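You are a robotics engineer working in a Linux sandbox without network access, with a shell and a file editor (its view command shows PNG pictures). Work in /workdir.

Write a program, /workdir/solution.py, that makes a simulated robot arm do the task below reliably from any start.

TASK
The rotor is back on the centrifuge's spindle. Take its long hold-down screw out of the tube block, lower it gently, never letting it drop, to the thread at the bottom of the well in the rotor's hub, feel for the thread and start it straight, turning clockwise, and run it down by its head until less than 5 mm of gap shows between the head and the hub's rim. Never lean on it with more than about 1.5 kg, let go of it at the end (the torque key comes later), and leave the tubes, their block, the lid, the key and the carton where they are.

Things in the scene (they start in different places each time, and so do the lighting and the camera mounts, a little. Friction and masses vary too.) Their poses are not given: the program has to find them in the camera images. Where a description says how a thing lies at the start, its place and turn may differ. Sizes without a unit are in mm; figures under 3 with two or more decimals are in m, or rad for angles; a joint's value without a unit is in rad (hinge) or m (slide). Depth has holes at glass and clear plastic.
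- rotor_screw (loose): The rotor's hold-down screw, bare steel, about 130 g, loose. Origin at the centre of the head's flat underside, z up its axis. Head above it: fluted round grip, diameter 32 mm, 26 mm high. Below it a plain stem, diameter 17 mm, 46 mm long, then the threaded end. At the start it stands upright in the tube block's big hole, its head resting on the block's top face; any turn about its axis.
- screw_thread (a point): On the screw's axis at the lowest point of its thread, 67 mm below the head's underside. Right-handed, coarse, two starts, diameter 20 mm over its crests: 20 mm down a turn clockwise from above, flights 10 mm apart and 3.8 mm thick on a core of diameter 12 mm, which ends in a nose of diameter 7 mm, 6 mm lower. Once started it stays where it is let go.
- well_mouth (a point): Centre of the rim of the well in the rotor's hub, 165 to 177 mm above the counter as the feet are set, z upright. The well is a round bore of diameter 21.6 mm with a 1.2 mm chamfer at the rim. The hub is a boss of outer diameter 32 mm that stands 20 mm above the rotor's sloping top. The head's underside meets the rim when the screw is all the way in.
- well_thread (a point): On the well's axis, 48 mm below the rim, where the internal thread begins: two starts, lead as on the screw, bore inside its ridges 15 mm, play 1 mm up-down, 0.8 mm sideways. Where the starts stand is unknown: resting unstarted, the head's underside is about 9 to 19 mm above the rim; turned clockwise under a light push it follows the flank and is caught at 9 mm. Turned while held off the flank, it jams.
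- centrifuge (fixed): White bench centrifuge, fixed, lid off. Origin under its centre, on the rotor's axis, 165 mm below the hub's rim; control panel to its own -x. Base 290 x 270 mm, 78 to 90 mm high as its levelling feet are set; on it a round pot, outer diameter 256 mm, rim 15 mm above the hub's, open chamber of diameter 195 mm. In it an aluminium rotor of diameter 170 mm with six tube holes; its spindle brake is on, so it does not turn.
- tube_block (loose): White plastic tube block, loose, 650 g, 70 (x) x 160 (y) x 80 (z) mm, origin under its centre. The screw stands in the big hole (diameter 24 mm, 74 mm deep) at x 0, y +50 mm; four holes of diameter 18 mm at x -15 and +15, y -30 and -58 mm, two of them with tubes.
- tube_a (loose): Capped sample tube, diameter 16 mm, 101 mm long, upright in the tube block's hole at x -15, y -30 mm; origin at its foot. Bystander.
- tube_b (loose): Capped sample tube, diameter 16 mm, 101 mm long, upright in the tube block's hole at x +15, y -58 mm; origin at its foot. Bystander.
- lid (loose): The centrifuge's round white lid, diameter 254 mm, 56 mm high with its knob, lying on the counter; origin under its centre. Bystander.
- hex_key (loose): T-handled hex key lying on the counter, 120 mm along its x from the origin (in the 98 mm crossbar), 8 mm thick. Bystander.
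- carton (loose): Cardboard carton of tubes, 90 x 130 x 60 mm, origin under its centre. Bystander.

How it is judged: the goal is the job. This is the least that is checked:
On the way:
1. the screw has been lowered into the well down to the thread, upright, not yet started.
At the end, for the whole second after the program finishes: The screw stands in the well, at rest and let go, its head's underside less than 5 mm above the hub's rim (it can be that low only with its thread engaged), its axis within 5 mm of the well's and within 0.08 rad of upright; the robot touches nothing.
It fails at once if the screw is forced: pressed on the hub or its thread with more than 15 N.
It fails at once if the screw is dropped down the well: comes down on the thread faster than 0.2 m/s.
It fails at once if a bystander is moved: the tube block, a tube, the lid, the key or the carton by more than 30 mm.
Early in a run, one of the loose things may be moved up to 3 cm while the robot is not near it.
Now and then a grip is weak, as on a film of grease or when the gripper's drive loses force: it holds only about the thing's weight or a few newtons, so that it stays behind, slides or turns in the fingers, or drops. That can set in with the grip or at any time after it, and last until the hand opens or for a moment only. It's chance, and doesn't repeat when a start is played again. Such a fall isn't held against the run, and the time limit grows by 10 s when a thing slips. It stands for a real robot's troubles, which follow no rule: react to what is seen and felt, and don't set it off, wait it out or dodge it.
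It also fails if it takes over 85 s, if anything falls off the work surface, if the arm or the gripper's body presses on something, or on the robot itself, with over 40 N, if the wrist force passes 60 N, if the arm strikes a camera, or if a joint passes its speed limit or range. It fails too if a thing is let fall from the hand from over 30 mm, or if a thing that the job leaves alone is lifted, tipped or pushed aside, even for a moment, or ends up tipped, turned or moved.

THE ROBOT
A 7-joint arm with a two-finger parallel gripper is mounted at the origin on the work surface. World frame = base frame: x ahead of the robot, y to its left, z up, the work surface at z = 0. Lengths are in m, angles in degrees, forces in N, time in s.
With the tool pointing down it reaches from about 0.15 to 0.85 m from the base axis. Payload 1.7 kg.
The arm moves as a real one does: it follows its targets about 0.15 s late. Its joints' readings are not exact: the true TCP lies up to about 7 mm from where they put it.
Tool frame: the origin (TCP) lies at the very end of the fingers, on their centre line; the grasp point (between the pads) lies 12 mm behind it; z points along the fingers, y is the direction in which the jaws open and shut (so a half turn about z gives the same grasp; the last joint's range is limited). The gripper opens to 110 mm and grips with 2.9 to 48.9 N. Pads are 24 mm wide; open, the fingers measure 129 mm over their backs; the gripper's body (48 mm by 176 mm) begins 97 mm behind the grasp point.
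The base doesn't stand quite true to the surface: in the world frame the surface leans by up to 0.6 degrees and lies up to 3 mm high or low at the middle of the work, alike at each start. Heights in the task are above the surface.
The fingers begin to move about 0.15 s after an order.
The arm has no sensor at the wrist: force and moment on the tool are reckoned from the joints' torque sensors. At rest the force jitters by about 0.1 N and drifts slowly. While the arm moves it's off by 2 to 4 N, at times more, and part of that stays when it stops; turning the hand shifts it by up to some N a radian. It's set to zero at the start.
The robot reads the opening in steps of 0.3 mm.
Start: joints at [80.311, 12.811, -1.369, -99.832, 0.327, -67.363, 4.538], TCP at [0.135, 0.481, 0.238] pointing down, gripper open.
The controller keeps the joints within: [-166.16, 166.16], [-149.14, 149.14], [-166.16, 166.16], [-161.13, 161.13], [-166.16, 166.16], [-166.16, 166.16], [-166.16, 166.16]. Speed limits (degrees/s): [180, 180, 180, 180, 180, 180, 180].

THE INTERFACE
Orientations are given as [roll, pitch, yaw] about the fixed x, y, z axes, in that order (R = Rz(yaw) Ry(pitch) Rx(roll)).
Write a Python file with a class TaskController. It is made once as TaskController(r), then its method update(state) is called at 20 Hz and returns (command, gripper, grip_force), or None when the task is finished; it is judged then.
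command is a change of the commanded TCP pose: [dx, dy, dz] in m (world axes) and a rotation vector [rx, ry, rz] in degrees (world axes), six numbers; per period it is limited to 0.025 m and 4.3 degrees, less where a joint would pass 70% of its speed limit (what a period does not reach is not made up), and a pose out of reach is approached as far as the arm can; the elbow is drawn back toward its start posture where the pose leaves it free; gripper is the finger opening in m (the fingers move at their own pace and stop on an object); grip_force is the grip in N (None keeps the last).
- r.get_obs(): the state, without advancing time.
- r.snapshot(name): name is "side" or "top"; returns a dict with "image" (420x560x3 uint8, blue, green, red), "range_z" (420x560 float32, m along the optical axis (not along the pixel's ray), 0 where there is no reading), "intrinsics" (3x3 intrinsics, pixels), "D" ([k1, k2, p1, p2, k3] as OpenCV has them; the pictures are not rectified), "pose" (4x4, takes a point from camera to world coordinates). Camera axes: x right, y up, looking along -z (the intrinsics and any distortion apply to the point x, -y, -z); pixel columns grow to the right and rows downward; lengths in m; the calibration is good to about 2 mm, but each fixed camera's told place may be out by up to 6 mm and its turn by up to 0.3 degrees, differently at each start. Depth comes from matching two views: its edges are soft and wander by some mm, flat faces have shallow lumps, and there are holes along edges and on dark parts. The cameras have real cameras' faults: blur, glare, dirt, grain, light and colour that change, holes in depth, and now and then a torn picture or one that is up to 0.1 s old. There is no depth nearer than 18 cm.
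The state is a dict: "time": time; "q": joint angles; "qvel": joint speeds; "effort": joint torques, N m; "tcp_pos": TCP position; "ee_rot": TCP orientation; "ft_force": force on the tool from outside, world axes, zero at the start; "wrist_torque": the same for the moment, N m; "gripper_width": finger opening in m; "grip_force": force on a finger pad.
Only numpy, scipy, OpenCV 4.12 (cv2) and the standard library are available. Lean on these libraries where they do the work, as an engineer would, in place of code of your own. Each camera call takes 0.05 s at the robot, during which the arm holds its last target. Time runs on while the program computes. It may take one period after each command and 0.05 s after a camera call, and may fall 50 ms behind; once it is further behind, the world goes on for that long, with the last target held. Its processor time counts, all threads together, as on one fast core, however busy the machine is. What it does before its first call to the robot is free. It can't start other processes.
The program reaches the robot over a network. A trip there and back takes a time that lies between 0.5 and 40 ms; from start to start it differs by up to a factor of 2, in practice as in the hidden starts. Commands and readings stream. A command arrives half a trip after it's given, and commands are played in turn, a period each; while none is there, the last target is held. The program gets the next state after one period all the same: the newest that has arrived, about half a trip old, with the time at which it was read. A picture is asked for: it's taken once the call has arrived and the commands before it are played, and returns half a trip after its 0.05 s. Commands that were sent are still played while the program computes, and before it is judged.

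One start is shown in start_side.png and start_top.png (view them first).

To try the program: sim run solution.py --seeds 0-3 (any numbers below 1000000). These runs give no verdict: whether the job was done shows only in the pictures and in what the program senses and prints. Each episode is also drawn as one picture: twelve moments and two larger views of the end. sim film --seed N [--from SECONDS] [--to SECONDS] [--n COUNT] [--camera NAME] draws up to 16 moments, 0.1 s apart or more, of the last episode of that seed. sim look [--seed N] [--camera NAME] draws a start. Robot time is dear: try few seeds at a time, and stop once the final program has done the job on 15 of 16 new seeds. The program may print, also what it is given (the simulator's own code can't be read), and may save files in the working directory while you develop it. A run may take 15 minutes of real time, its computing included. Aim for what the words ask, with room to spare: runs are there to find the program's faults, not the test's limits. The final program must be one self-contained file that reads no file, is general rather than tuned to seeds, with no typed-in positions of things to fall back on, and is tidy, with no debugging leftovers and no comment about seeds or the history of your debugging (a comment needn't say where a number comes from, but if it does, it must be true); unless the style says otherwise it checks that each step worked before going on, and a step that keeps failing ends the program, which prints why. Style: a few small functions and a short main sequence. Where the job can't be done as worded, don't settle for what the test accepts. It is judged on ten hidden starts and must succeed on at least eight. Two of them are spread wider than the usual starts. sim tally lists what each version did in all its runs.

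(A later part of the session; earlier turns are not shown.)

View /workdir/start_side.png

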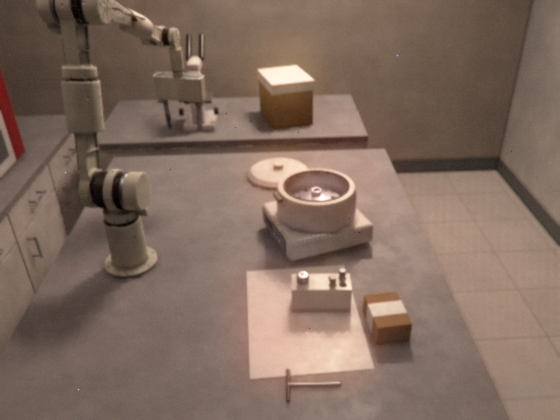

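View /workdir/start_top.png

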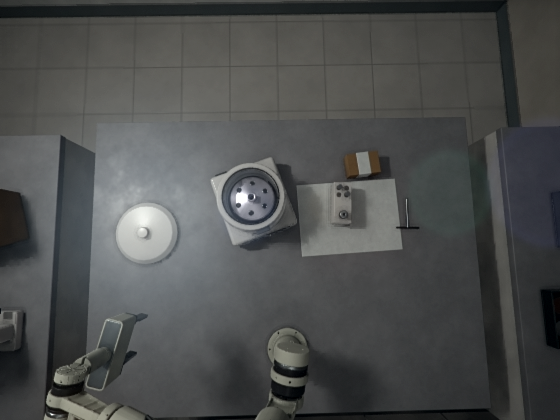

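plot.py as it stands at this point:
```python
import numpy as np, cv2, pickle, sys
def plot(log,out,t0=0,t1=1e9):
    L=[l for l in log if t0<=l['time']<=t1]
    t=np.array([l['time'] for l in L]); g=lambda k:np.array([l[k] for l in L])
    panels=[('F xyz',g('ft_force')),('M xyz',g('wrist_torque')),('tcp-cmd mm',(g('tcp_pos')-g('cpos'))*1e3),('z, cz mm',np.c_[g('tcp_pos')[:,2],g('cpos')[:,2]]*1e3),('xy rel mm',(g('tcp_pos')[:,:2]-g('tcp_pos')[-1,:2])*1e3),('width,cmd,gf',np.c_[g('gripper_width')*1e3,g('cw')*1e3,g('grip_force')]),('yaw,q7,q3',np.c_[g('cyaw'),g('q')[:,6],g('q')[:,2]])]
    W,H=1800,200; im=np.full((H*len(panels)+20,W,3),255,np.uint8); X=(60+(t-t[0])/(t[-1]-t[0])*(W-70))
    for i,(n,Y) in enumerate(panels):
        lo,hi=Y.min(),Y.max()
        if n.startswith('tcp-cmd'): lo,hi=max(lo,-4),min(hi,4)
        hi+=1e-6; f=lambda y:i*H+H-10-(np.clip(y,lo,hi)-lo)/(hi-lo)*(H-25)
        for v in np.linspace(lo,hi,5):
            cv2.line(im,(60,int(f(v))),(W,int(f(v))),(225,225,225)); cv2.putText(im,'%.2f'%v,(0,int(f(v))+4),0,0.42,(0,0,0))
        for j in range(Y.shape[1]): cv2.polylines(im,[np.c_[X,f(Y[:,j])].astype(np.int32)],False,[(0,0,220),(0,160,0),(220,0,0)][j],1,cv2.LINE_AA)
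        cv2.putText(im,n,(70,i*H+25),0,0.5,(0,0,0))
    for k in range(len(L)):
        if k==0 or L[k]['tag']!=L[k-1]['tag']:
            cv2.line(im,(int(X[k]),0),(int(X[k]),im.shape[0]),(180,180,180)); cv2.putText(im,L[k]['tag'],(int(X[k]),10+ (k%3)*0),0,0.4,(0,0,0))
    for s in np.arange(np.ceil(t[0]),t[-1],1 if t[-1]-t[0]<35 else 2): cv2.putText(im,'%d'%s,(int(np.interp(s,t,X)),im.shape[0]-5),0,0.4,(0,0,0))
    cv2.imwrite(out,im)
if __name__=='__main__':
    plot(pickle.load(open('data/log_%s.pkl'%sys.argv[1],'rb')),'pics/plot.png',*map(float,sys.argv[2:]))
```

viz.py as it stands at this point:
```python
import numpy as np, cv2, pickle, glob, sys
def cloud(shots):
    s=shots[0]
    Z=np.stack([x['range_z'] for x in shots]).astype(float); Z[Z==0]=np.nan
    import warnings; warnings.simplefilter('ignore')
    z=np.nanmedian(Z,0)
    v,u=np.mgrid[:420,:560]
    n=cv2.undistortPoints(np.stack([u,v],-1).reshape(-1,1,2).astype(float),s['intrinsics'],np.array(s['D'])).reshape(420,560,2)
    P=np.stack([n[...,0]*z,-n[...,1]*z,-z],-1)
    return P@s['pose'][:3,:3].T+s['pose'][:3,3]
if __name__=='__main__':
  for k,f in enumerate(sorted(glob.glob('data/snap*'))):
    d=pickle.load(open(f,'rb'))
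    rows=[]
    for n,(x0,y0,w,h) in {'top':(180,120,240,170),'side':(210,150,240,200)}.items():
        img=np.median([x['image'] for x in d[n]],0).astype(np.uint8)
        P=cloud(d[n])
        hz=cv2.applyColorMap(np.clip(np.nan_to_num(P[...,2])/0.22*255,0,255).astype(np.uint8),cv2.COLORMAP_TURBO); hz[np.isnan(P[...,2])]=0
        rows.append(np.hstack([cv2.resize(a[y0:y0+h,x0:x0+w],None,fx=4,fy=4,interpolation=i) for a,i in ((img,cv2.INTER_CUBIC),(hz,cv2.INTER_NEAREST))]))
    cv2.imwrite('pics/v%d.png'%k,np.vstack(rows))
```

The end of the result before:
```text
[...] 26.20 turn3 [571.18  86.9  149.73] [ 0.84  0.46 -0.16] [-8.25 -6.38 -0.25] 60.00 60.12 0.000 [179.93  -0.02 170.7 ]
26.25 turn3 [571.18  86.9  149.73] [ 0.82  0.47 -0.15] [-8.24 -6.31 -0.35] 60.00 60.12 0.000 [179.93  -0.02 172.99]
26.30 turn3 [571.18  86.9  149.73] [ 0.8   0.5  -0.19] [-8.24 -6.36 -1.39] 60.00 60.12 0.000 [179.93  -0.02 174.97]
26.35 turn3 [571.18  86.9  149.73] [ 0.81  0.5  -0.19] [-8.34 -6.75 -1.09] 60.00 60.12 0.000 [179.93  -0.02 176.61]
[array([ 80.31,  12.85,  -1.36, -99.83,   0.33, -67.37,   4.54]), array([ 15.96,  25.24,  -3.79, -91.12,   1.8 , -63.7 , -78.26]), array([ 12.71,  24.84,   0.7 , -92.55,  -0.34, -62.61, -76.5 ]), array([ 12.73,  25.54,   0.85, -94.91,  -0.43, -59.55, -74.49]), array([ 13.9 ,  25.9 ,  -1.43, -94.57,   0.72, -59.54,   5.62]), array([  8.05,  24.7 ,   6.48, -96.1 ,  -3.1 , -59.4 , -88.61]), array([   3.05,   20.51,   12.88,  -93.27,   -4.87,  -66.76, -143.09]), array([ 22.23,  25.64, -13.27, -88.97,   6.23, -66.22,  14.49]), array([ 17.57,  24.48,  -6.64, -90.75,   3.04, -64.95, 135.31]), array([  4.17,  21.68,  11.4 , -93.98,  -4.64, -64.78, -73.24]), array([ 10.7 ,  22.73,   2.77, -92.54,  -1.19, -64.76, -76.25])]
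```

```bash
cd /workdir; cat > solution.py <<'E'
"""Fit the hold-down screw of a centrifuge's rotor.

The top camera finds the hub and the screw. The fingers then feel for the hub, which
places the well exactly and tells how far camera and arm disagree. The screw is centred
in the hand, lowered until the thread is felt, and turned down under a light push. The
gap under its head is checked by touch.

Steps are generators that yield one command a period. Units: m, degrees, N, s.
"""
from collections import deque

import cv2
import numpy as np
from scipy import ndimage, optimize, signal, spatial

DT = 0.05
UP = np.array([0.0, 0.0, 1.0])

HEAD_DIAMETER, HEAD_HEIGHT = 0.032, 0.026    # the hub is as wide as the head
THREAD_TIP = 0.067                           # below the head's underside
LEAD = 0.020 / 360                           # descent per degree
BLOCK_HEIGHT = 0.080
POT_ABOVE_HUB = 0.015
RESTING_GAP = (0.007, 0.021)                 # head over hub when unstarted, with a margin
GOAL_GAP, GOOD_GAP = 0.0025, 0.0038

TIP_CLEARANCE = 0.004                        # fingertips above the head's underside
FEELER, AROUND_HEAD, AROUND_HUB = 0.006, 0.054, 0.074    # openings
LIGHT_GRIP, TURN_GRIP, FIRM_GRIP = 3.0, 6.0, 20.0
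TOUCH, PUSH = 2.5, 3.5                       # counts as contact; kept on the flank
WOUND_UP, STROKE = 150, 305                  # yaw from the arm's bearing; longest turn


class Failure(Exception):
    """A step has failed for good."""


# ---------------------------------------------------------------- seeing

class View:
    """The median of a few top pictures: grey image, points in reach, and the counter."""

    def __init__(self, robot):
        shots = [robot.snapshot("top") for _ in range(3)]
        self.K, self.D, self.pose = (np.array(shots[0][k], float) for k in ("intrinsics", "D", "pose"))
        self.grey = np.median([cv2.cvtColor(s["image"], cv2.COLOR_BGR2GRAY) for s in shots], 0)
        depth = np.median([s["range_z"] for s in shots], 0)
        v, u = np.nonzero(depth)
        x, y = cv2.undistortPoints(np.c_[u, v].astype(float)[:, None], self.K, self.D)[:, 0].T
        local = np.c_[x, -y, -np.ones_like(x)] * depth[v, u, None]
        points = local @ self.pose[:3, :3].T + self.pose[:3, 3]
        reach = np.linalg.norm(points[:, :2], axis=1)
        points = points[(reach > 0.2) & (reach < 0.9) & (points[:, 0] > 0.1)]
        self.xy = points[:, :2]
        self.plane = np.zeros(3)
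        for tolerance in (0.025, 0.008, 0.004):
            flat = points[abs(points[:, 2] - self.counter(self.xy)) < tolerance]
            self.plane = np.linalg.lstsq(np.c_[flat[:, :2], np.ones(len(flat))], flat[:, 2])[0]
        self.height = points[:, 2] - self.counter(self.xy)

    def counter(self, xy):
        return xy @ self.plane[:2] + self.plane[2]

    def point(self, xy, height):
        return np.r_[xy, self.counter(xy) + height]

    def between(self, low, high):
        return self.xy[(self.height > low) & (self.height < high)]

    def brightness(self, xy, z):
        """Grey values at places xy (..., 2) of the level z."""
        points = np.insert(xy.reshape(-1, 2), 2, z, axis=1)
        local = (points - self.pose[:3, 3]) @ self.pose[:3, :3] * [1, -1, -1]
        u, v = cv2.projectPoints(local, np.zeros(3), np.zeros(3), self.K, self.D)[0][:, 0].T
        return ndimage.map_coordinates(self.grey, [v, u], mode="nearest").reshape(xy.shape[:-1])


def find_hub(view):
    """Centre of the hub's rim, from the ring that the pot's rim makes; None if unseen."""
    cell = 0.004
    edges = np.arange(-0.9, 0.9, cell)
    votes = np.histogram2d(*view.between(0.170, 0.202).T, bins=[edges, edges])[0] > 0
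    ring = abs(np.hypot(*np.mgrid[-32:33, -32:33]) * cell - 0.113) < 0.012
    match = signal.fftconvolve(votes.astype(float), ring / ring.sum(), "same")
    if match.max() < 0.4:
        return None
    centre = edges[list(np.unravel_index(match.argmax(), match.shape))] + cell / 2
    on_rim = abs(np.linalg.norm(view.xy - centre, axis=1) - 0.113) < 0.007
    z = view.point(centre, np.median(view.height[on_rim]))[2]

    # Depth edges wander, so the circle is fitted to the white rim's inner edge in the image.
    angles = np.radians(np.arange(0, 360, 4))
    rays = np.c_[np.cos(angles), np.sin(angles)]
    radii = np.arange(0.094, 0.118, 0.0005)
    profiles = view.brightness(centre + rays[:, None] * radii[:, None], z)
    slope = ndimage.gaussian_filter1d(profiles, 2, order=1, mode="nearest")
    edge = centre + rays * radii[slope.argmax(1), None]
    circle = optimize.least_squares(lambda c: np.linalg.norm(edge - c[:2], axis=1) - c[2],
                                    np.r_[centre, 0.105], loss="soft_l1", f_scale=0.0005).x
    return np.r_[circle[:2], z - POT_ABOVE_HUB]


def find_screw(view, hub):
    """Centre of the head's underside as it stands in the block; None if unseen."""
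    top = BLOCK_HEIGHT + HEAD_HEIGHT
    high = view.between(top - 0.009, top + 0.008)
    high = high[np.linalg.norm(high - hub[:2], axis=1) > 0.16]
    if not len(high):
        return None
    tree = spatial.KDTree(high)
    count = tree.query_ball_point(high, 0.016, return_length=True)
    if count.max() < 20:                     # no wider than a tube's cap
        return None
    centre = high[tree.query_ball_point(high[count.argmax()], 0.024)].mean(0)

    # The key's socket shows as a dark dot in the middle of the head.
    grid = np.dstack(np.mgrid[-40:41, -40:41]) * 0.0005
    dot = ndimage.gaussian_laplace(view.brightness(centre + grid, view.point(centre, top)[2]), 6)
    near = np.linalg.norm(grid, axis=2) < 0.0065
    shift = grid[near][dot[near].argmax()]
    if np.linalg.norm(shift) < 0.0058:
        centre = centre + shift
    return view.point(centre, BLOCK_HEIGHT)


def look(robot, name, find, *args):
    for _ in range(3):
        found = find(View(robot), *args)
        if found is not None:
            return found
    raise Failure(f"the {name} is not to be seen")


# ---------------------------------------------------------------- moving and feeling

class Arm:
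    """The commanded pose (tool down), the grip, and the latest readings."""

    def __init__(self, state):
        self.target = np.array(state["tcp_pos"])
        self.yaw = state["ee_rot"][2]
        self.opening, self.grip = state["gripper_width"], LIGHT_GRIP
        self.forces = deque(maxlen=20)
        self.read(state)

    def read(self, state):
        self.tcp = np.array(state["tcp_pos"])
        self.width, self.pad_force = state["gripper_width"], state["grip_force"]
        self.forces.append(np.array(state["ft_force"]))

    def force(self, periods=1):
        return np.mean(list(self.forces)[-periods:], axis=0)

    def holds_head(self):
        return abs(self.width - HEAD_DIAMETER) < 0.005

    def step(self, shift=(0, 0, 0), turn=0):
        self.target = self.target + shift
        self.yaw += turn
        yield [*shift, 0, 0, turn], self.opening, self.grip

    def wait(self, seconds):
        for _ in range(round(seconds / DT)):
            yield from self.step()

    def move(self, goal, yaw=None, speed=0.3):
        """A smooth straight move."""
        shift, turn = goal - self.target, 0 if yaw is None else yaw - self.yaw
        length = np.linalg.norm(shift)
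        seconds = max(1.5 * length / speed, np.sqrt(6 * length / 0.8), 1.5 * abs(turn) / 82, 0.2)
        u = np.linspace(0, 1, int(seconds / DT) + 2)
        for share in np.diff(3 * u**2 - 2 * u**3):
            yield from self.step(shift * share, turn * share)

    def move_z(self, z, yaw=None, speed=0.3):
        yield from self.move(np.r_[self.target[:2], z], yaw, speed)

    def jaws(self, opening, grip=LIGHT_GRIP):
        """Open or shut the jaws and wait until they have stopped."""
        self.opening, self.grip = opening, grip
        yield from self.wait(0.3)
        for _ in range(30):
            before = self.width
            yield from self.step()
            if abs(self.width - before) < 0.0005:
                break

    def descend(self, lowest, speed):
        """Go down until something is felt; the height of the touch, or None."""
        yield from self.wait(0.35)
        bare = self.pad_force < 0.1
        free = deque([self.force(3)[2]] * 20, maxlen=20)    # follows the reading's drift
        while self.tcp[2] > lowest:
            yield from self.step(-UP * speed * DT)
            if self.force()[2] - np.median(free) > TOUCH or (bare and self.pad_force > 0.4):
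                touch = self.tcp[2]
                yield from self.step(UP * (touch + 0.0005 - self.target[2]))
                return touch
            free.append(self.force()[2])
        return None

    def pinch(self, grip):
        """Shut the jaws on the head or the hub, giving way until both pads bear on it."""
        across = np.array([-np.sin(np.radians(self.yaw)), np.cos(np.radians(self.yaw)), 0])
        yield from self.wait(0.25)
        free = self.force(2)
        yield from self.jaws(0.010)
        side = np.sign((self.force(2) - free) @ across)
        off = (self.tcp - self.target) @ across + side * max(self.width - HEAD_DIAMETER, 0) / 2
        yield from self.move(self.target + off * across)
        yield from self.jaws(0.010, grip)
        yield from self.step(across * ((self.tcp - self.target) @ across))
        return self.holds_head()

    def centre_on(self, opening, grip):
        """Pinch, turn a quarter anticlockwise and pinch again: centred both ways, jaws shut."""
        if not (yield from self.pinch(TURN_GRIP)):
            return False
        yield from self.jaws(opening)
        yield from self.move(self.target, self.yaw + 90)
        return (yield from self.pinch(grip))


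def first_yaw(place):
    """The yaw from which centre_on ends with the wrist wound up for a full stroke."""
    return np.degrees(np.arctan2(place[1], place[0])) + WOUND_UP - 90


# ---------------------------------------------------------------- the steps of the job

def feel_well(arm, hub):
    """The well's mouth in the arm's own coordinates."""
    arm.opening = FEELER
    yield from arm.move(hub + 0.06 * UP, first_yaw(hub), speed=0.4)
    yield from arm.move(hub + 0.017 * UP)
    rim = yield from arm.descend(hub[2] - 0.017, 0.008)
    if rim is None:
        raise Failure("the hub was not felt where it was seen")
    yield from arm.move_z(rim + 0.004)
    yield from arm.jaws(AROUND_HUB)
    blocked = yield from arm.descend(rim - 0.007, 0.020)
    if blocked or not (yield from arm.centre_on(AROUND_HUB, TURN_GRIP)):
        raise Failure("the jaws did not close on the hub")
    well = np.r_[arm.target[:2], rim]
    yield from arm.jaws(AROUND_HEAD)
    yield from arm.move(well + 0.05 * UP)
    return well


def take_screw(arm, screw, height):
    """Grip the head and draw the screw out, up to the given height; True if it came along."""
    arm.opening = AROUND_HEAD
    yield from arm.move(np.r_[screw[:2], arm.target[2]], first_yaw(screw))
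    yield from arm.move(screw + (HEAD_HEIGHT + 0.008) * UP)
    touch = (yield from arm.descend(screw[2] + 0.012, 0.025)) or \
            (yield from arm.descend(screw[2] - 0.008, 0.007))
    if touch is None or touch > screw[2] + 0.010:
        return False
    yield from arm.move_z(touch + TIP_CLEARANCE)
    if not (yield from arm.centre_on(AROUND_HEAD, FIRM_GRIP)):
        return False
    yield from arm.move_z(touch + 0.09, speed=0.1)
    yield from arm.move_z(height)
    return arm.holds_head()


def lower_screw(arm, well):
    """Lower the screw to the thread; the gap then left under the head, None if unknown."""
    seated = well[2] + TIP_CLEARANCE
    angles = np.radians(np.arange(0, 360, 60))
    for shift in [(0, 0), *0.002 * np.c_[np.cos(angles), np.sin(angles)]]:
        yield from arm.move(np.r_[well[:2] + shift, seated + THREAD_TIP + 0.005], speed=0.05)
        touch = yield from arm.descend(seated + RESTING_GAP[0], 0.007)
        if touch is None or not arm.holds_head():
            return None
        if touch - seated < THREAD_TIP - 0.020:
            return touch - seated
        yield from arm.move_z(seated + THREAD_TIP + 0.005)
    raise Failure("the screw keeps landing on the hub's rim")


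def turn_down(arm, gap):
    """One clockwise stroke along the helix, the push on the flank kept light."""
    arm.grip = TURN_GRIP
    yield from arm.wait(0.4)
    free = arm.force(3)[2]
    turns = int(min((gap - GOAL_GAP) / LEAD, STROKE) / 2)
    held_back = 0
    for turn in [0] * 12 + [2] * turns:
        give = np.clip(3e-5 * (arm.force()[2] - free - PUSH), -1e-4, 5e-4)
        held_back += give
        yield from arm.step(UP * (give - turn * LEAD), -turn)
    yield from arm.wait(0.3)


def measure_gap(arm, well, expected):
    """Let go and feel the head's top with the fingertips; the gap under the head."""
    top = well[2] + HEAD_HEIGHT
    yield from arm.jaws(AROUND_HEAD)
    yield from arm.move(np.r_[well[:2], top + expected + 0.006])
    yield from arm.jaws(FEELER)
    touch = yield from arm.descend(top - 0.003, 0.004)
    if touch is None:
        raise Failure("the screw is not in the well")
    yield from arm.move_z(touch + 0.006)
    return touch - top


def grip_in_well(arm, well, gap):
    arm.opening = AROUND_HEAD
    yield from arm.move(arm.target, first_yaw(well))
    yield from arm.move(well + (gap + TIP_CLEARANCE) * UP)
    return (yield from arm.centre_on(AROUND_HEAD, TURN_GRIP))


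def fit_screw(robot, arm):
    hub = look(robot, "centrifuge", find_hub)
    well = yield from feel_well(arm, hub)
    carry = well[2] + 0.125
    for _ in range(3):
        screw = look(robot, "screw", find_screw, hub) + well - hub
        if (yield from take_screw(arm, screw, carry)):
            break
        yield from arm.jaws(AROUND_HEAD)
        yield from arm.move_z(carry)
        yield from arm.move(np.r_[well[:2], carry])
    else:
        raise Failure("the screw would not come out of the block")
    yield from arm.move(np.r_[well[:2], carry], first_yaw(well) + 90)
    gap = yield from lower_screw(arm, well)
    for _ in range(4):
        turnable = gap is not None and gap < RESTING_GAP[1]
        if turnable:
            yield from turn_down(arm, gap)
        gap = yield from measure_gap(arm, well, gap or RESTING_GAP[1])
        if gap < GOOD_GAP:
            yield from arm.move(well + 0.09 * UP)
            print(f"Done: the gap under the head is {gap * 1000:.1f} mm.")
            return
        yield from grip_in_well(arm, well, gap)
    raise Failure("the screw does not go down")


class TaskController:
    def __init__(self, r):
        self.arm = Arm(r.get_obs())
        self.job = fit_screw(r, self.arm)

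    def update(self, state):
        self.arm.read(state)
        try:
            return next(self.job, None)
        except Failure as why:
            print(f"Stopped: {why}.")
            return None
E
cat > hook.py <<'E'

# ---- development hooks
import pickle as _pk, os as _os, time as _tm
_T=TaskController; _ev=[]; _now=[0]
def _fmt(v):
    if v is None or isinstance(v,(bool,np.bool_)): return str(v)
    return str((np.array(v)*1e3).round(1))
def _wrap(f):
    def g(*a,**k):
        v=yield from f(*a,**k)
        arm=a[0]
        print('%.1f %s -> %s  w=%.1f tgt=%s'%(_now[0],f.__name__,_fmt(v),arm.width*1e3,_fmt(arm.target)))
        return v
    return g
for _n in 'feel_well take_screw lower_screw turn_down measure_gap grip_in_well'.split():
    if _n in globals(): globals()[_n]=_wrap(globals()[_n])
Arm.pinch=_wrap(Arm.pinch)
_look=look
def look(robot,name,*a):
    v=_look(robot,name,*a); print('%.1f look %s %s'%(_now[0],name,_fmt(v))); return v
class _R:
    def __init__(s,r): s.r=r; s.shots=[]
    def get_obs(s): return s.r.get_obs()
    def snapshot(s,n):
        x=s.r.snapshot(n); s.shots.append((_now[0],n,x)); return x
class TaskController(_T):
    def __init__(s,r):
        s.R=_R(r); s.log=[]; super().__init__(s.R)
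    def update(s,st):
        _now[0]=st['time']; a=s.arm
        g=s.job; names=[]
        while g is not None and hasattr(g,'gi_code'): names.append(g.gi_code.co_name); g=g.gi_yieldfrom
        names=[n for n in names if n not in('g','step','wait','fit_screw')]
        tag='.'.join(n[:5] for n in names[:1])+('.'+names[1][:3] if len(names)>1 else '')
        s.log.append(dict(st,cpos=a.target.copy(),cyaw=a.yaw,cw=a.opening,tag=tag,names=names))
        out=super().update(st)
        if out is None:
            for _ in range(3): s.R.snapshot('top')
            for _ in range(3): s.R.snapshot('side')
            name='%d_%d'%(_tm.time()%1e5,_os.getpid())
            _pk.dump(s.log,open('data/log_%s.pkl'%name,'wb')); _pk.dump(s.R.shots,open('data/shots_%s.pkl'%name,'wb')); print('log',name)
        return out
E
cat > t2.py <<'E'
from solution import *
import pickle,glob,time
class R:
    def __init__(s,l): s.l=iter(l)
    def snapshot(s,n): return next(s.l)
for f in sorted(glob.glob('data/snap*')):
    d=pickle.load(open(f,'rb')); r=R(d['top'])
    for k in range(2):
        t=time.process_time(); V=View(r); h=find_hub(V); s=find_screw(V,h); print(h.round(4),s.round(4),time.process_time()-t)
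E
python3 t2.py; cat solution.py hook.py > dev.py
```

```text
[0.5287 0.0838 0.172 ] [ 0.6003 -0.2349  0.0758] 0.30334527899999997
[0.5287 0.0837 0.1721] [ 0.6004 -0.2349  0.0757] 0.37886039299999985
[0.558  0.1816 0.1642] [ 0.5147 -0.3047  0.0717] 0.35457230599999967
[0.558  0.1817 0.164 ] [ 0.5147 -0.3044  0.0717] 0.3954806340000001
[0.5768 0.092  0.1666] [ 0.5418 -0.2793  0.0777] 0.364038828
[0.5768 0.092  0.1666] [ 0.5419 -0.2793  0.0777] 0.3941375730000001
[0.5478 0.0947 0.1795] [ 0.5777 -0.1887  0.0833] 0.3525117809999996
[0.5477 0.0947 0.1794] [ 0.5783 -0.1881  0.0834] 0.4138239349999999
```

```bash
cd /workdir; sim run dev.py --seeds 0; n=$(ls -t data/log_* | head -1 | sed 's/.*log_//;s/.pkl//'); python3 plot.py $n 10 90
```

View /workdir/pics/plot.png

```text
seed 0: ran (10.26 s)
  peaks (forces smoothed over 0.04 s; joint_speed as a share of its limit): {'wrist_N': 9.15, 'joint_speed': 0.28}
  printed:
    0.0 look centrifuge [576.8  92.1 166.4]
    Stopped: the jaws did not close on the hub.
    log 22961_4497
seed 0 drawn, picture: /workdir/pics/film_6_0.png
1 run
Traceback (most recent call last):
  File "/workdir/plot.py", line 21, in <module>
    plot(pickle.load(open('data/log_%s.pkl'%sys.argv[1],'rb')),'pics/plot.png',*map(float,sys.argv[2:]))
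    ~~~~^^^^^^^^^^^^^^^^^^^^^^^^^^^^^^^^^^^^^^^^^^^^^^^^^^^^^^^^^^^^^^^^^^^^^^^^^^^^^^^^^^^^^^^^^^^^^^^^
  File "/workdir/plot.py", line 5, in plot
    panels=[('F xyz',g('ft_force')),('M xyz',g('wrist_torque')),('tcp-cmd mm',(g('tcp_pos')-g('cpos'))*1e3),('z, cz mm',np.c_[g('tcp_pos')[:,2],g('cpos')[:,2]]*1e3),('xy rel mm',(g('tcp_pos')[:,:2]-g('tcp_pos')[-1,:2])*1e3),('width,cmd,gf',np.c_[g('gripper_width')*1e3,g('cw')*1e3,g('grip_force')]),('yaw,q7,q3',np.c_[g('cyaw'),g('q')[:,6],g('q')[:,2]])]
                                                                                                                              ~~~~~~~~~~~~^^^^^
IndexError: too many indices for array: array is 1-dimensional, but 2 were indexed
```

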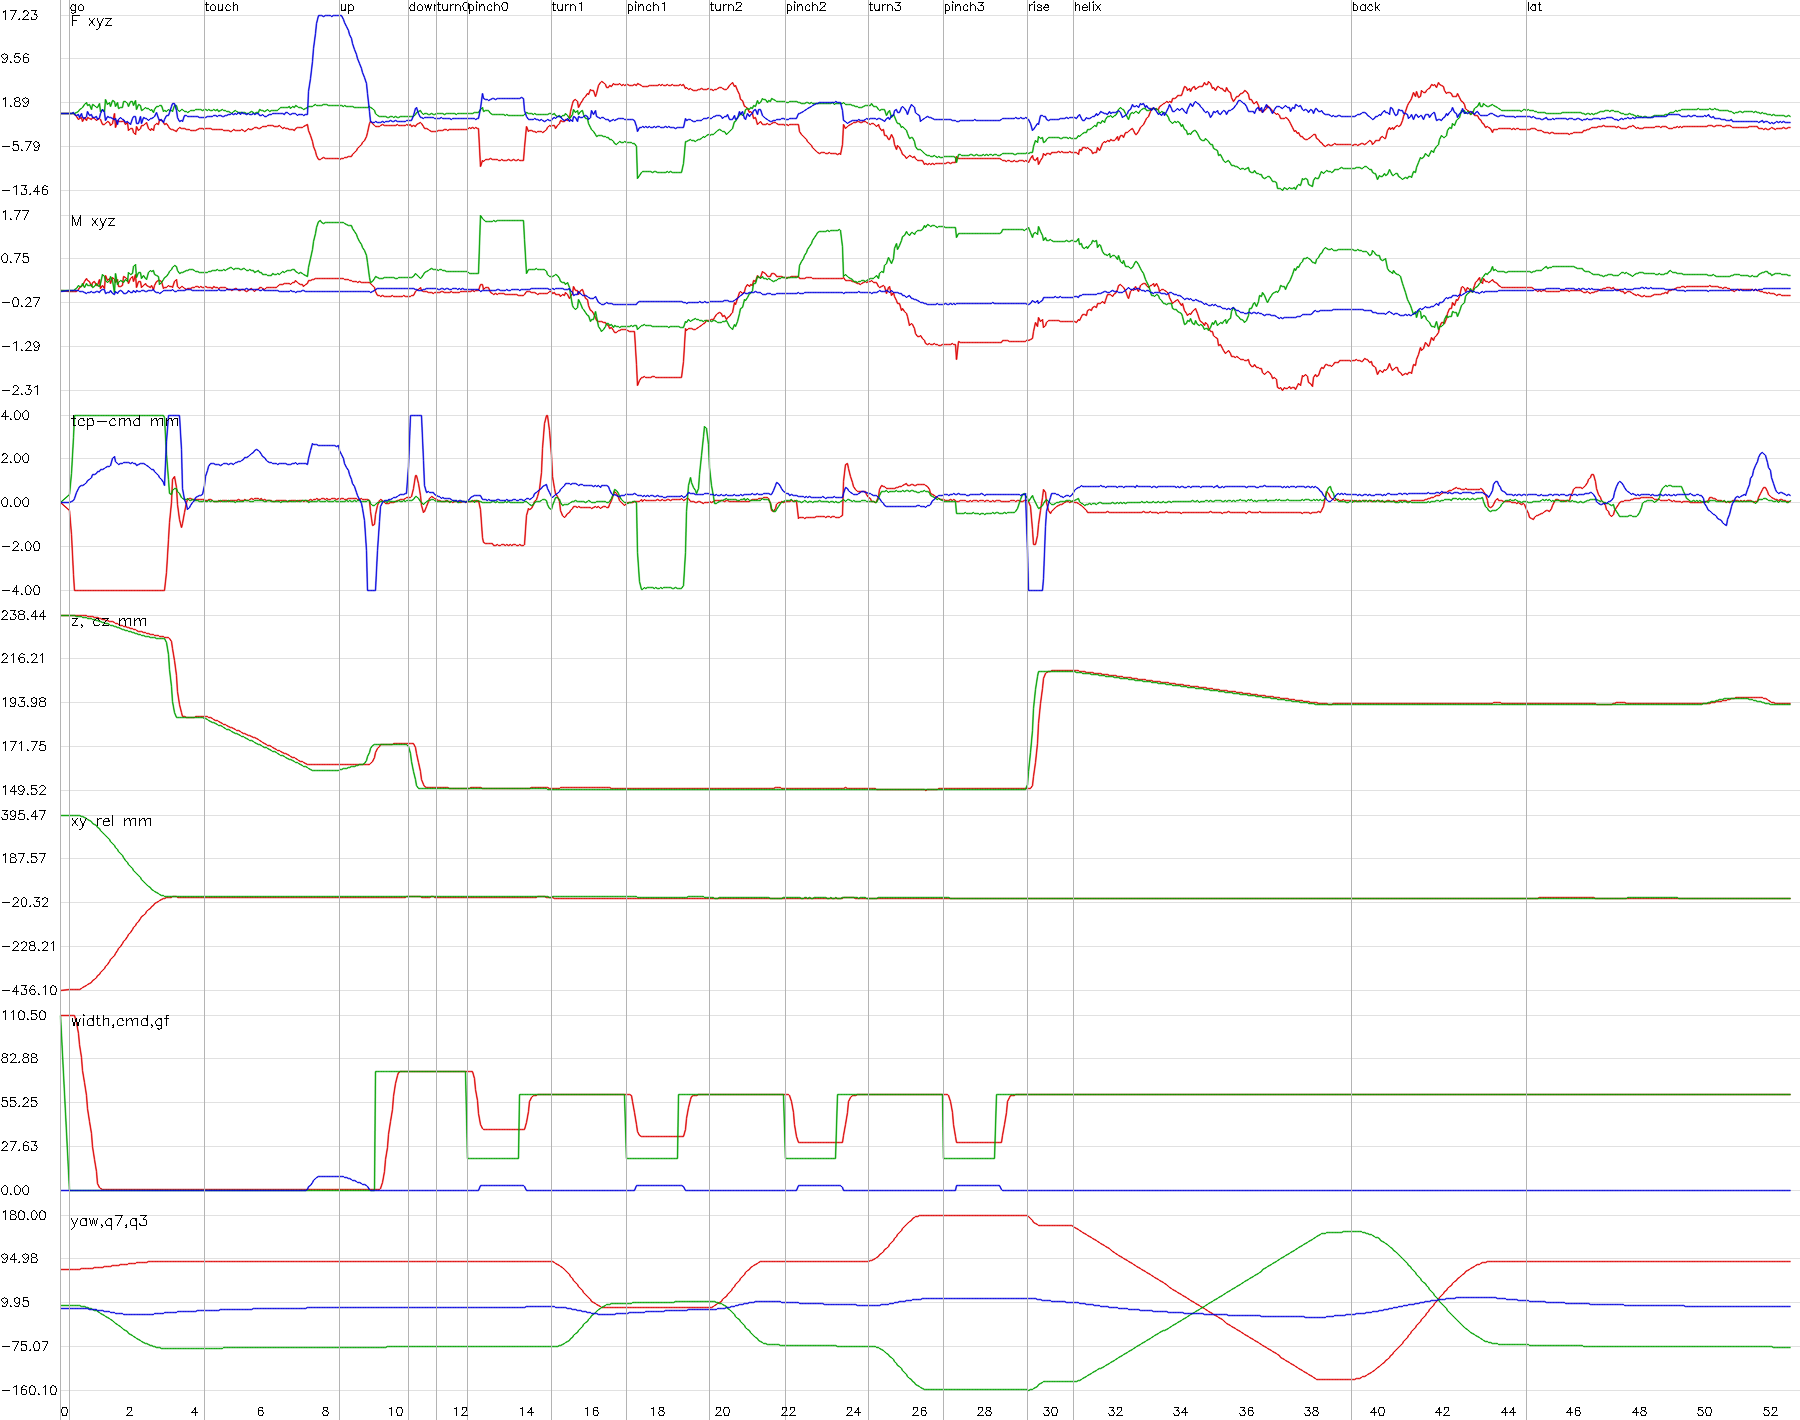

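```bash
cd /workdir; cat > dump.py <<'E'
import pickle,numpy as np,sys
np.set_printoptions(precision=2,suppress=True,linewidth=200)
L=pickle.load(open('data/log_%s.pkl'%sys.argv[1],'rb'))
for l in L[::int(sys.argv[4]) if len(sys.argv)>4 else 1]:
    if float(sys.argv[2])<l['time']<float(sys.argv[3]): print('%.2f'%l['time'],l['tag'],l['tcp_pos']*1e3,(l['tcp_pos']-l['cpos'])*1e3,l['ft_force'],'%.1f %.2f %.2f %.0f'%(l['cw']*1e3,l['gripper_width']*1e3,l['grip_force'],l['cyaw']))
E
python3 dump.py 22961_4497 6 11
```

```text
6.05 feel_.des [576.95  92.14 164.6 ] [0.11 0.07 2.03] [-0.14 -0.05  0.13] 6.0 5.85 0.00 69
6.10 feel_.des [576.94  92.14 164.13] [0.09 0.07 1.96] [-0.04  0.37 -0.17] 6.0 5.85 0.00 69
6.15 feel_.des [576.96  92.16 163.67] [0.12 0.1  1.9 ] [ 0.16  0.22 -0.19] 6.0 5.85 0.00 69
6.20 feel_.des [576.92  92.12 163.21] [0.07 0.06 1.84] [ 0.29  0.16 -0.1 ] 6.0 5.85 0.00 69
6.25 feel_.des [576.95  92.1  162.84] [0.1  0.03 1.87] [ 0.18  0.07 -0.27] 6.0 5.85 0.00 69
6.30 feel_.des [576.96  92.11 162.49] [0.11 0.05 1.92] [-0.37  0.26  2.87] 6.0 5.85 1.63 69
6.35 feel_.des [576.97  92.12 162.41] [ 0.13  0.06 -0.58] [-1.39  0.41  5.83] 6.0 5.85 3.02 69
6.40 feel_.mov [577.    92.12 162.39] [ 0.15  0.06 -0.96] [-2.56  0.32  8.61] 6.0 5.85 4.45 69
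6.45 feel_.mov [577.01  92.13 162.41] [ 0.16  0.06 -1.81] [-3.04  0.28  7.81] 6.0 5.85 4.04 69
6.50 feel_.mov [577.    92.1  162.45] [ 0.15  0.04 -2.81] [-1.39  0.16  3.25] 6.0 5.85 1.72 69
6.55 feel_.mov [576.96  92.11 162.56] [ 0.11  0.05 -3.57] [-0.28  0.16  1.03] 6.0 5.85 0.68 69
6.60 feel_.mov [576.77  92.1  162.78] [-0.07  0.04 -3.71] [ 0.43  0.14 -0.47] 6.0 5.85 0.00 69
6.65 feel_.jaw [576.22  92.   163.2 ] [-0.62 -0.07 -3.29] [ 0.25  0.33 -0.91] 74.0 5.85 0.00 69
6.70 feel_.jaw [576.02  91.94 164.02] [-0.82 -0.13 -2.47] [ 0.43  0.78 -1.17] 74.0 5.85 0.00 69
6.75 feel_.jaw [576.23  91.9  164.87] [-0.62 -0.16 -1.62] [ 0.24  0.83 -1.22] 74.0 5.85 0.00 69
6.80 feel_.jaw [576.48  91.96 165.53] [-0.37 -0.1  -0.96] [-0.29  0.82 -1.47] 74.0 6.17 0.00 69
6.85 feel_.jaw [576.64  92.03 165.97] [-0.21 -0.04 -0.52] [-0.18  0.8  -1.82] 74.0 10.40 0.00 69
6.90 feel_.jaw [576.68  92.03 166.21] [-0.16 -0.04 -0.28] [-0.39  0.83 -1.6 ] 74.0 17.23 0.00 69
6.95 feel_.jaw [576.72  92.03 166.35] [-0.13 -0.03 -0.14] [-0.45  0.93 -1.67] 74.0 24.70 0.00 69
7.00 feel_.jaw [576.77  92.1  166.48] [-0.08  0.03 -0.01] [-0.51  1.02 -1.87] 74.0 32.50 0.00 69
7.05 feel_.jaw [576.87  92.1  166.59] [0.02 0.04 0.1 ] [-0.49  0.76 -1.88] 74.0 40.62 0.00 69
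7.10 feel_.jaw [576.96  92.12 166.73] [0.11 0.05 0.24] [-0.61  1.01 -1.88] 74.0 48.75 0.00 69
7.15 feel_.jaw [577.01  92.12 166.78] [0.16 0.06 0.29] [-0.68  0.89 -1.87] 74.0 56.55 0.00 69
7.20 feel_.jaw [577.1   92.17 166.92] [0.25 0.1  0.43] [-0.51  1.13 -1.91] 74.0 64.67 0.00 69
7.25 feel_.jaw [577.15  92.2  166.92] [0.3  0.14 0.43] [-0.51  0.96 -2.04] 74.0 70.85 0.00 69
7.30 feel_.jaw [577.27  92.18 167.03] [0.42 0.12 0.54] [-0.43  0.9  -1.97] 74.0 72.80 0.00 69
7.35 feel_.jaw [577.31  92.2  167.1 ] [0.46 0.14 0.61] [-0.44  0.94 -1.91] 74.0 73.45 0.00 69
7.40 feel_.jaw [577.4   92.27 167.18] [0.55 0.21 0.69] [-0.46  0.76 -1.96] 74.0 73.77 0.00 69
7.45 feel_.des [577.44  92.29 167.22] [0.6  0.23 0.73] [-0.36  0.63 -2.03] 74.0 74.10 0.00 69
7.50 feel_.des [577.51  92.28 167.27] [0.67 0.22 0.78] [-0.31  0.69 -1.98] 74.0 74.10 0.00 69
7.55 feel_.des [577.49  92.28 167.26] [0.65 0.22 0.77] [-0.29  0.88 -1.9 ] 74.0 74.10 0.00 69
7.60 feel_.des [577.39  92.17 167.19] [0.55 0.11 0.7 ] [-0.13  0.86 -1.96] 74.0 74.10 0.00 69
7.65 feel_.des [577.27  92.18 167.1 ] [0.42 0.11 0.61] [-0.    0.89 -1.92] 74.0 74.10 0.00 69
7.70 feel_.des [577.14  92.18 167.01] [0.3  0.12 0.52] [ 0.04  1.   -1.91] 74.0 74.10 0.00 69
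7.75 feel_.des [577.09  92.13 166.96] [0.24 0.07 0.47] [ 0.11  1.08 -2.05] 74.0 74.10 0.00 69
7.80 feel_.des [577.04  92.14 166.94] [0.2  0.08 1.45] [ 0.24  1.19 -1.95] 74.0 74.10 0.00 69
7.85 feel_.des [577.03  92.15 166.95] [0.19 0.08 2.46] [ 0.24  1.09 -1.87] 74.0 74.10 0.00 69
7.90 feel_.des [576.83  92.14 166.74] [-0.02  0.08  3.25] [ 0.37  1.23 -1.79] 74.0 74.10 0.00 69
7.95 feel_.des [576.64  92.06 166.46] [-0.2   0.    3.97] [ 0.32  1.12 -1.73] 74.0 74.10 0.00 69
8.00 feel_.des [576.77  92.05 166.02] [-0.07 -0.01  4.53] [ 0.28  1.08 -1.34] 74.0 74.10 0.00 69
8.05 feel_.des [576.88  92.09 165.38] [0.03 0.03 4.89] [ 0.58  1.3  -1.09] 74.0 74.10 0.00 69
8.10 feel_.des [576.89  92.08 164.46] [0.04 0.02 4.97] [ 0.71  1.45 -0.8 ] 74.0 74.10 0.00 69
8.15 feel_.des [576.91  92.13 163.32] [0.07 0.07 4.83] [ 0.54  1.26 -0.51] 74.0 74.10 0.00 69
8.20 feel_.des [576.88  92.11 162.14] [0.04 0.05 4.65] [ 0.54  0.96 -0.27] 74.0 74.10 0.00 69
8.25 feel_.des [576.87  92.11 160.92] [0.02 0.04 4.43] [0.06 0.62 0.14] 74.0 74.10 0.00 69
8.30 feel_.des [576.87  92.11 159.77] [0.02 0.05 4.28] [0.07 0.77 0.29] 74.0 74.10 0.00 69
8.35 feel_.des [576.87  92.11 158.64] [0.03 0.05 4.15] [-0.05  0.36  0.71] 74.0 74.10 0.00 69
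8.40 feel_.des [576.88  92.13 157.57] [ 0.04  0.07 -1.57] [-0.33  0.56  0.62] 74.0 74.10 0.00 69
```

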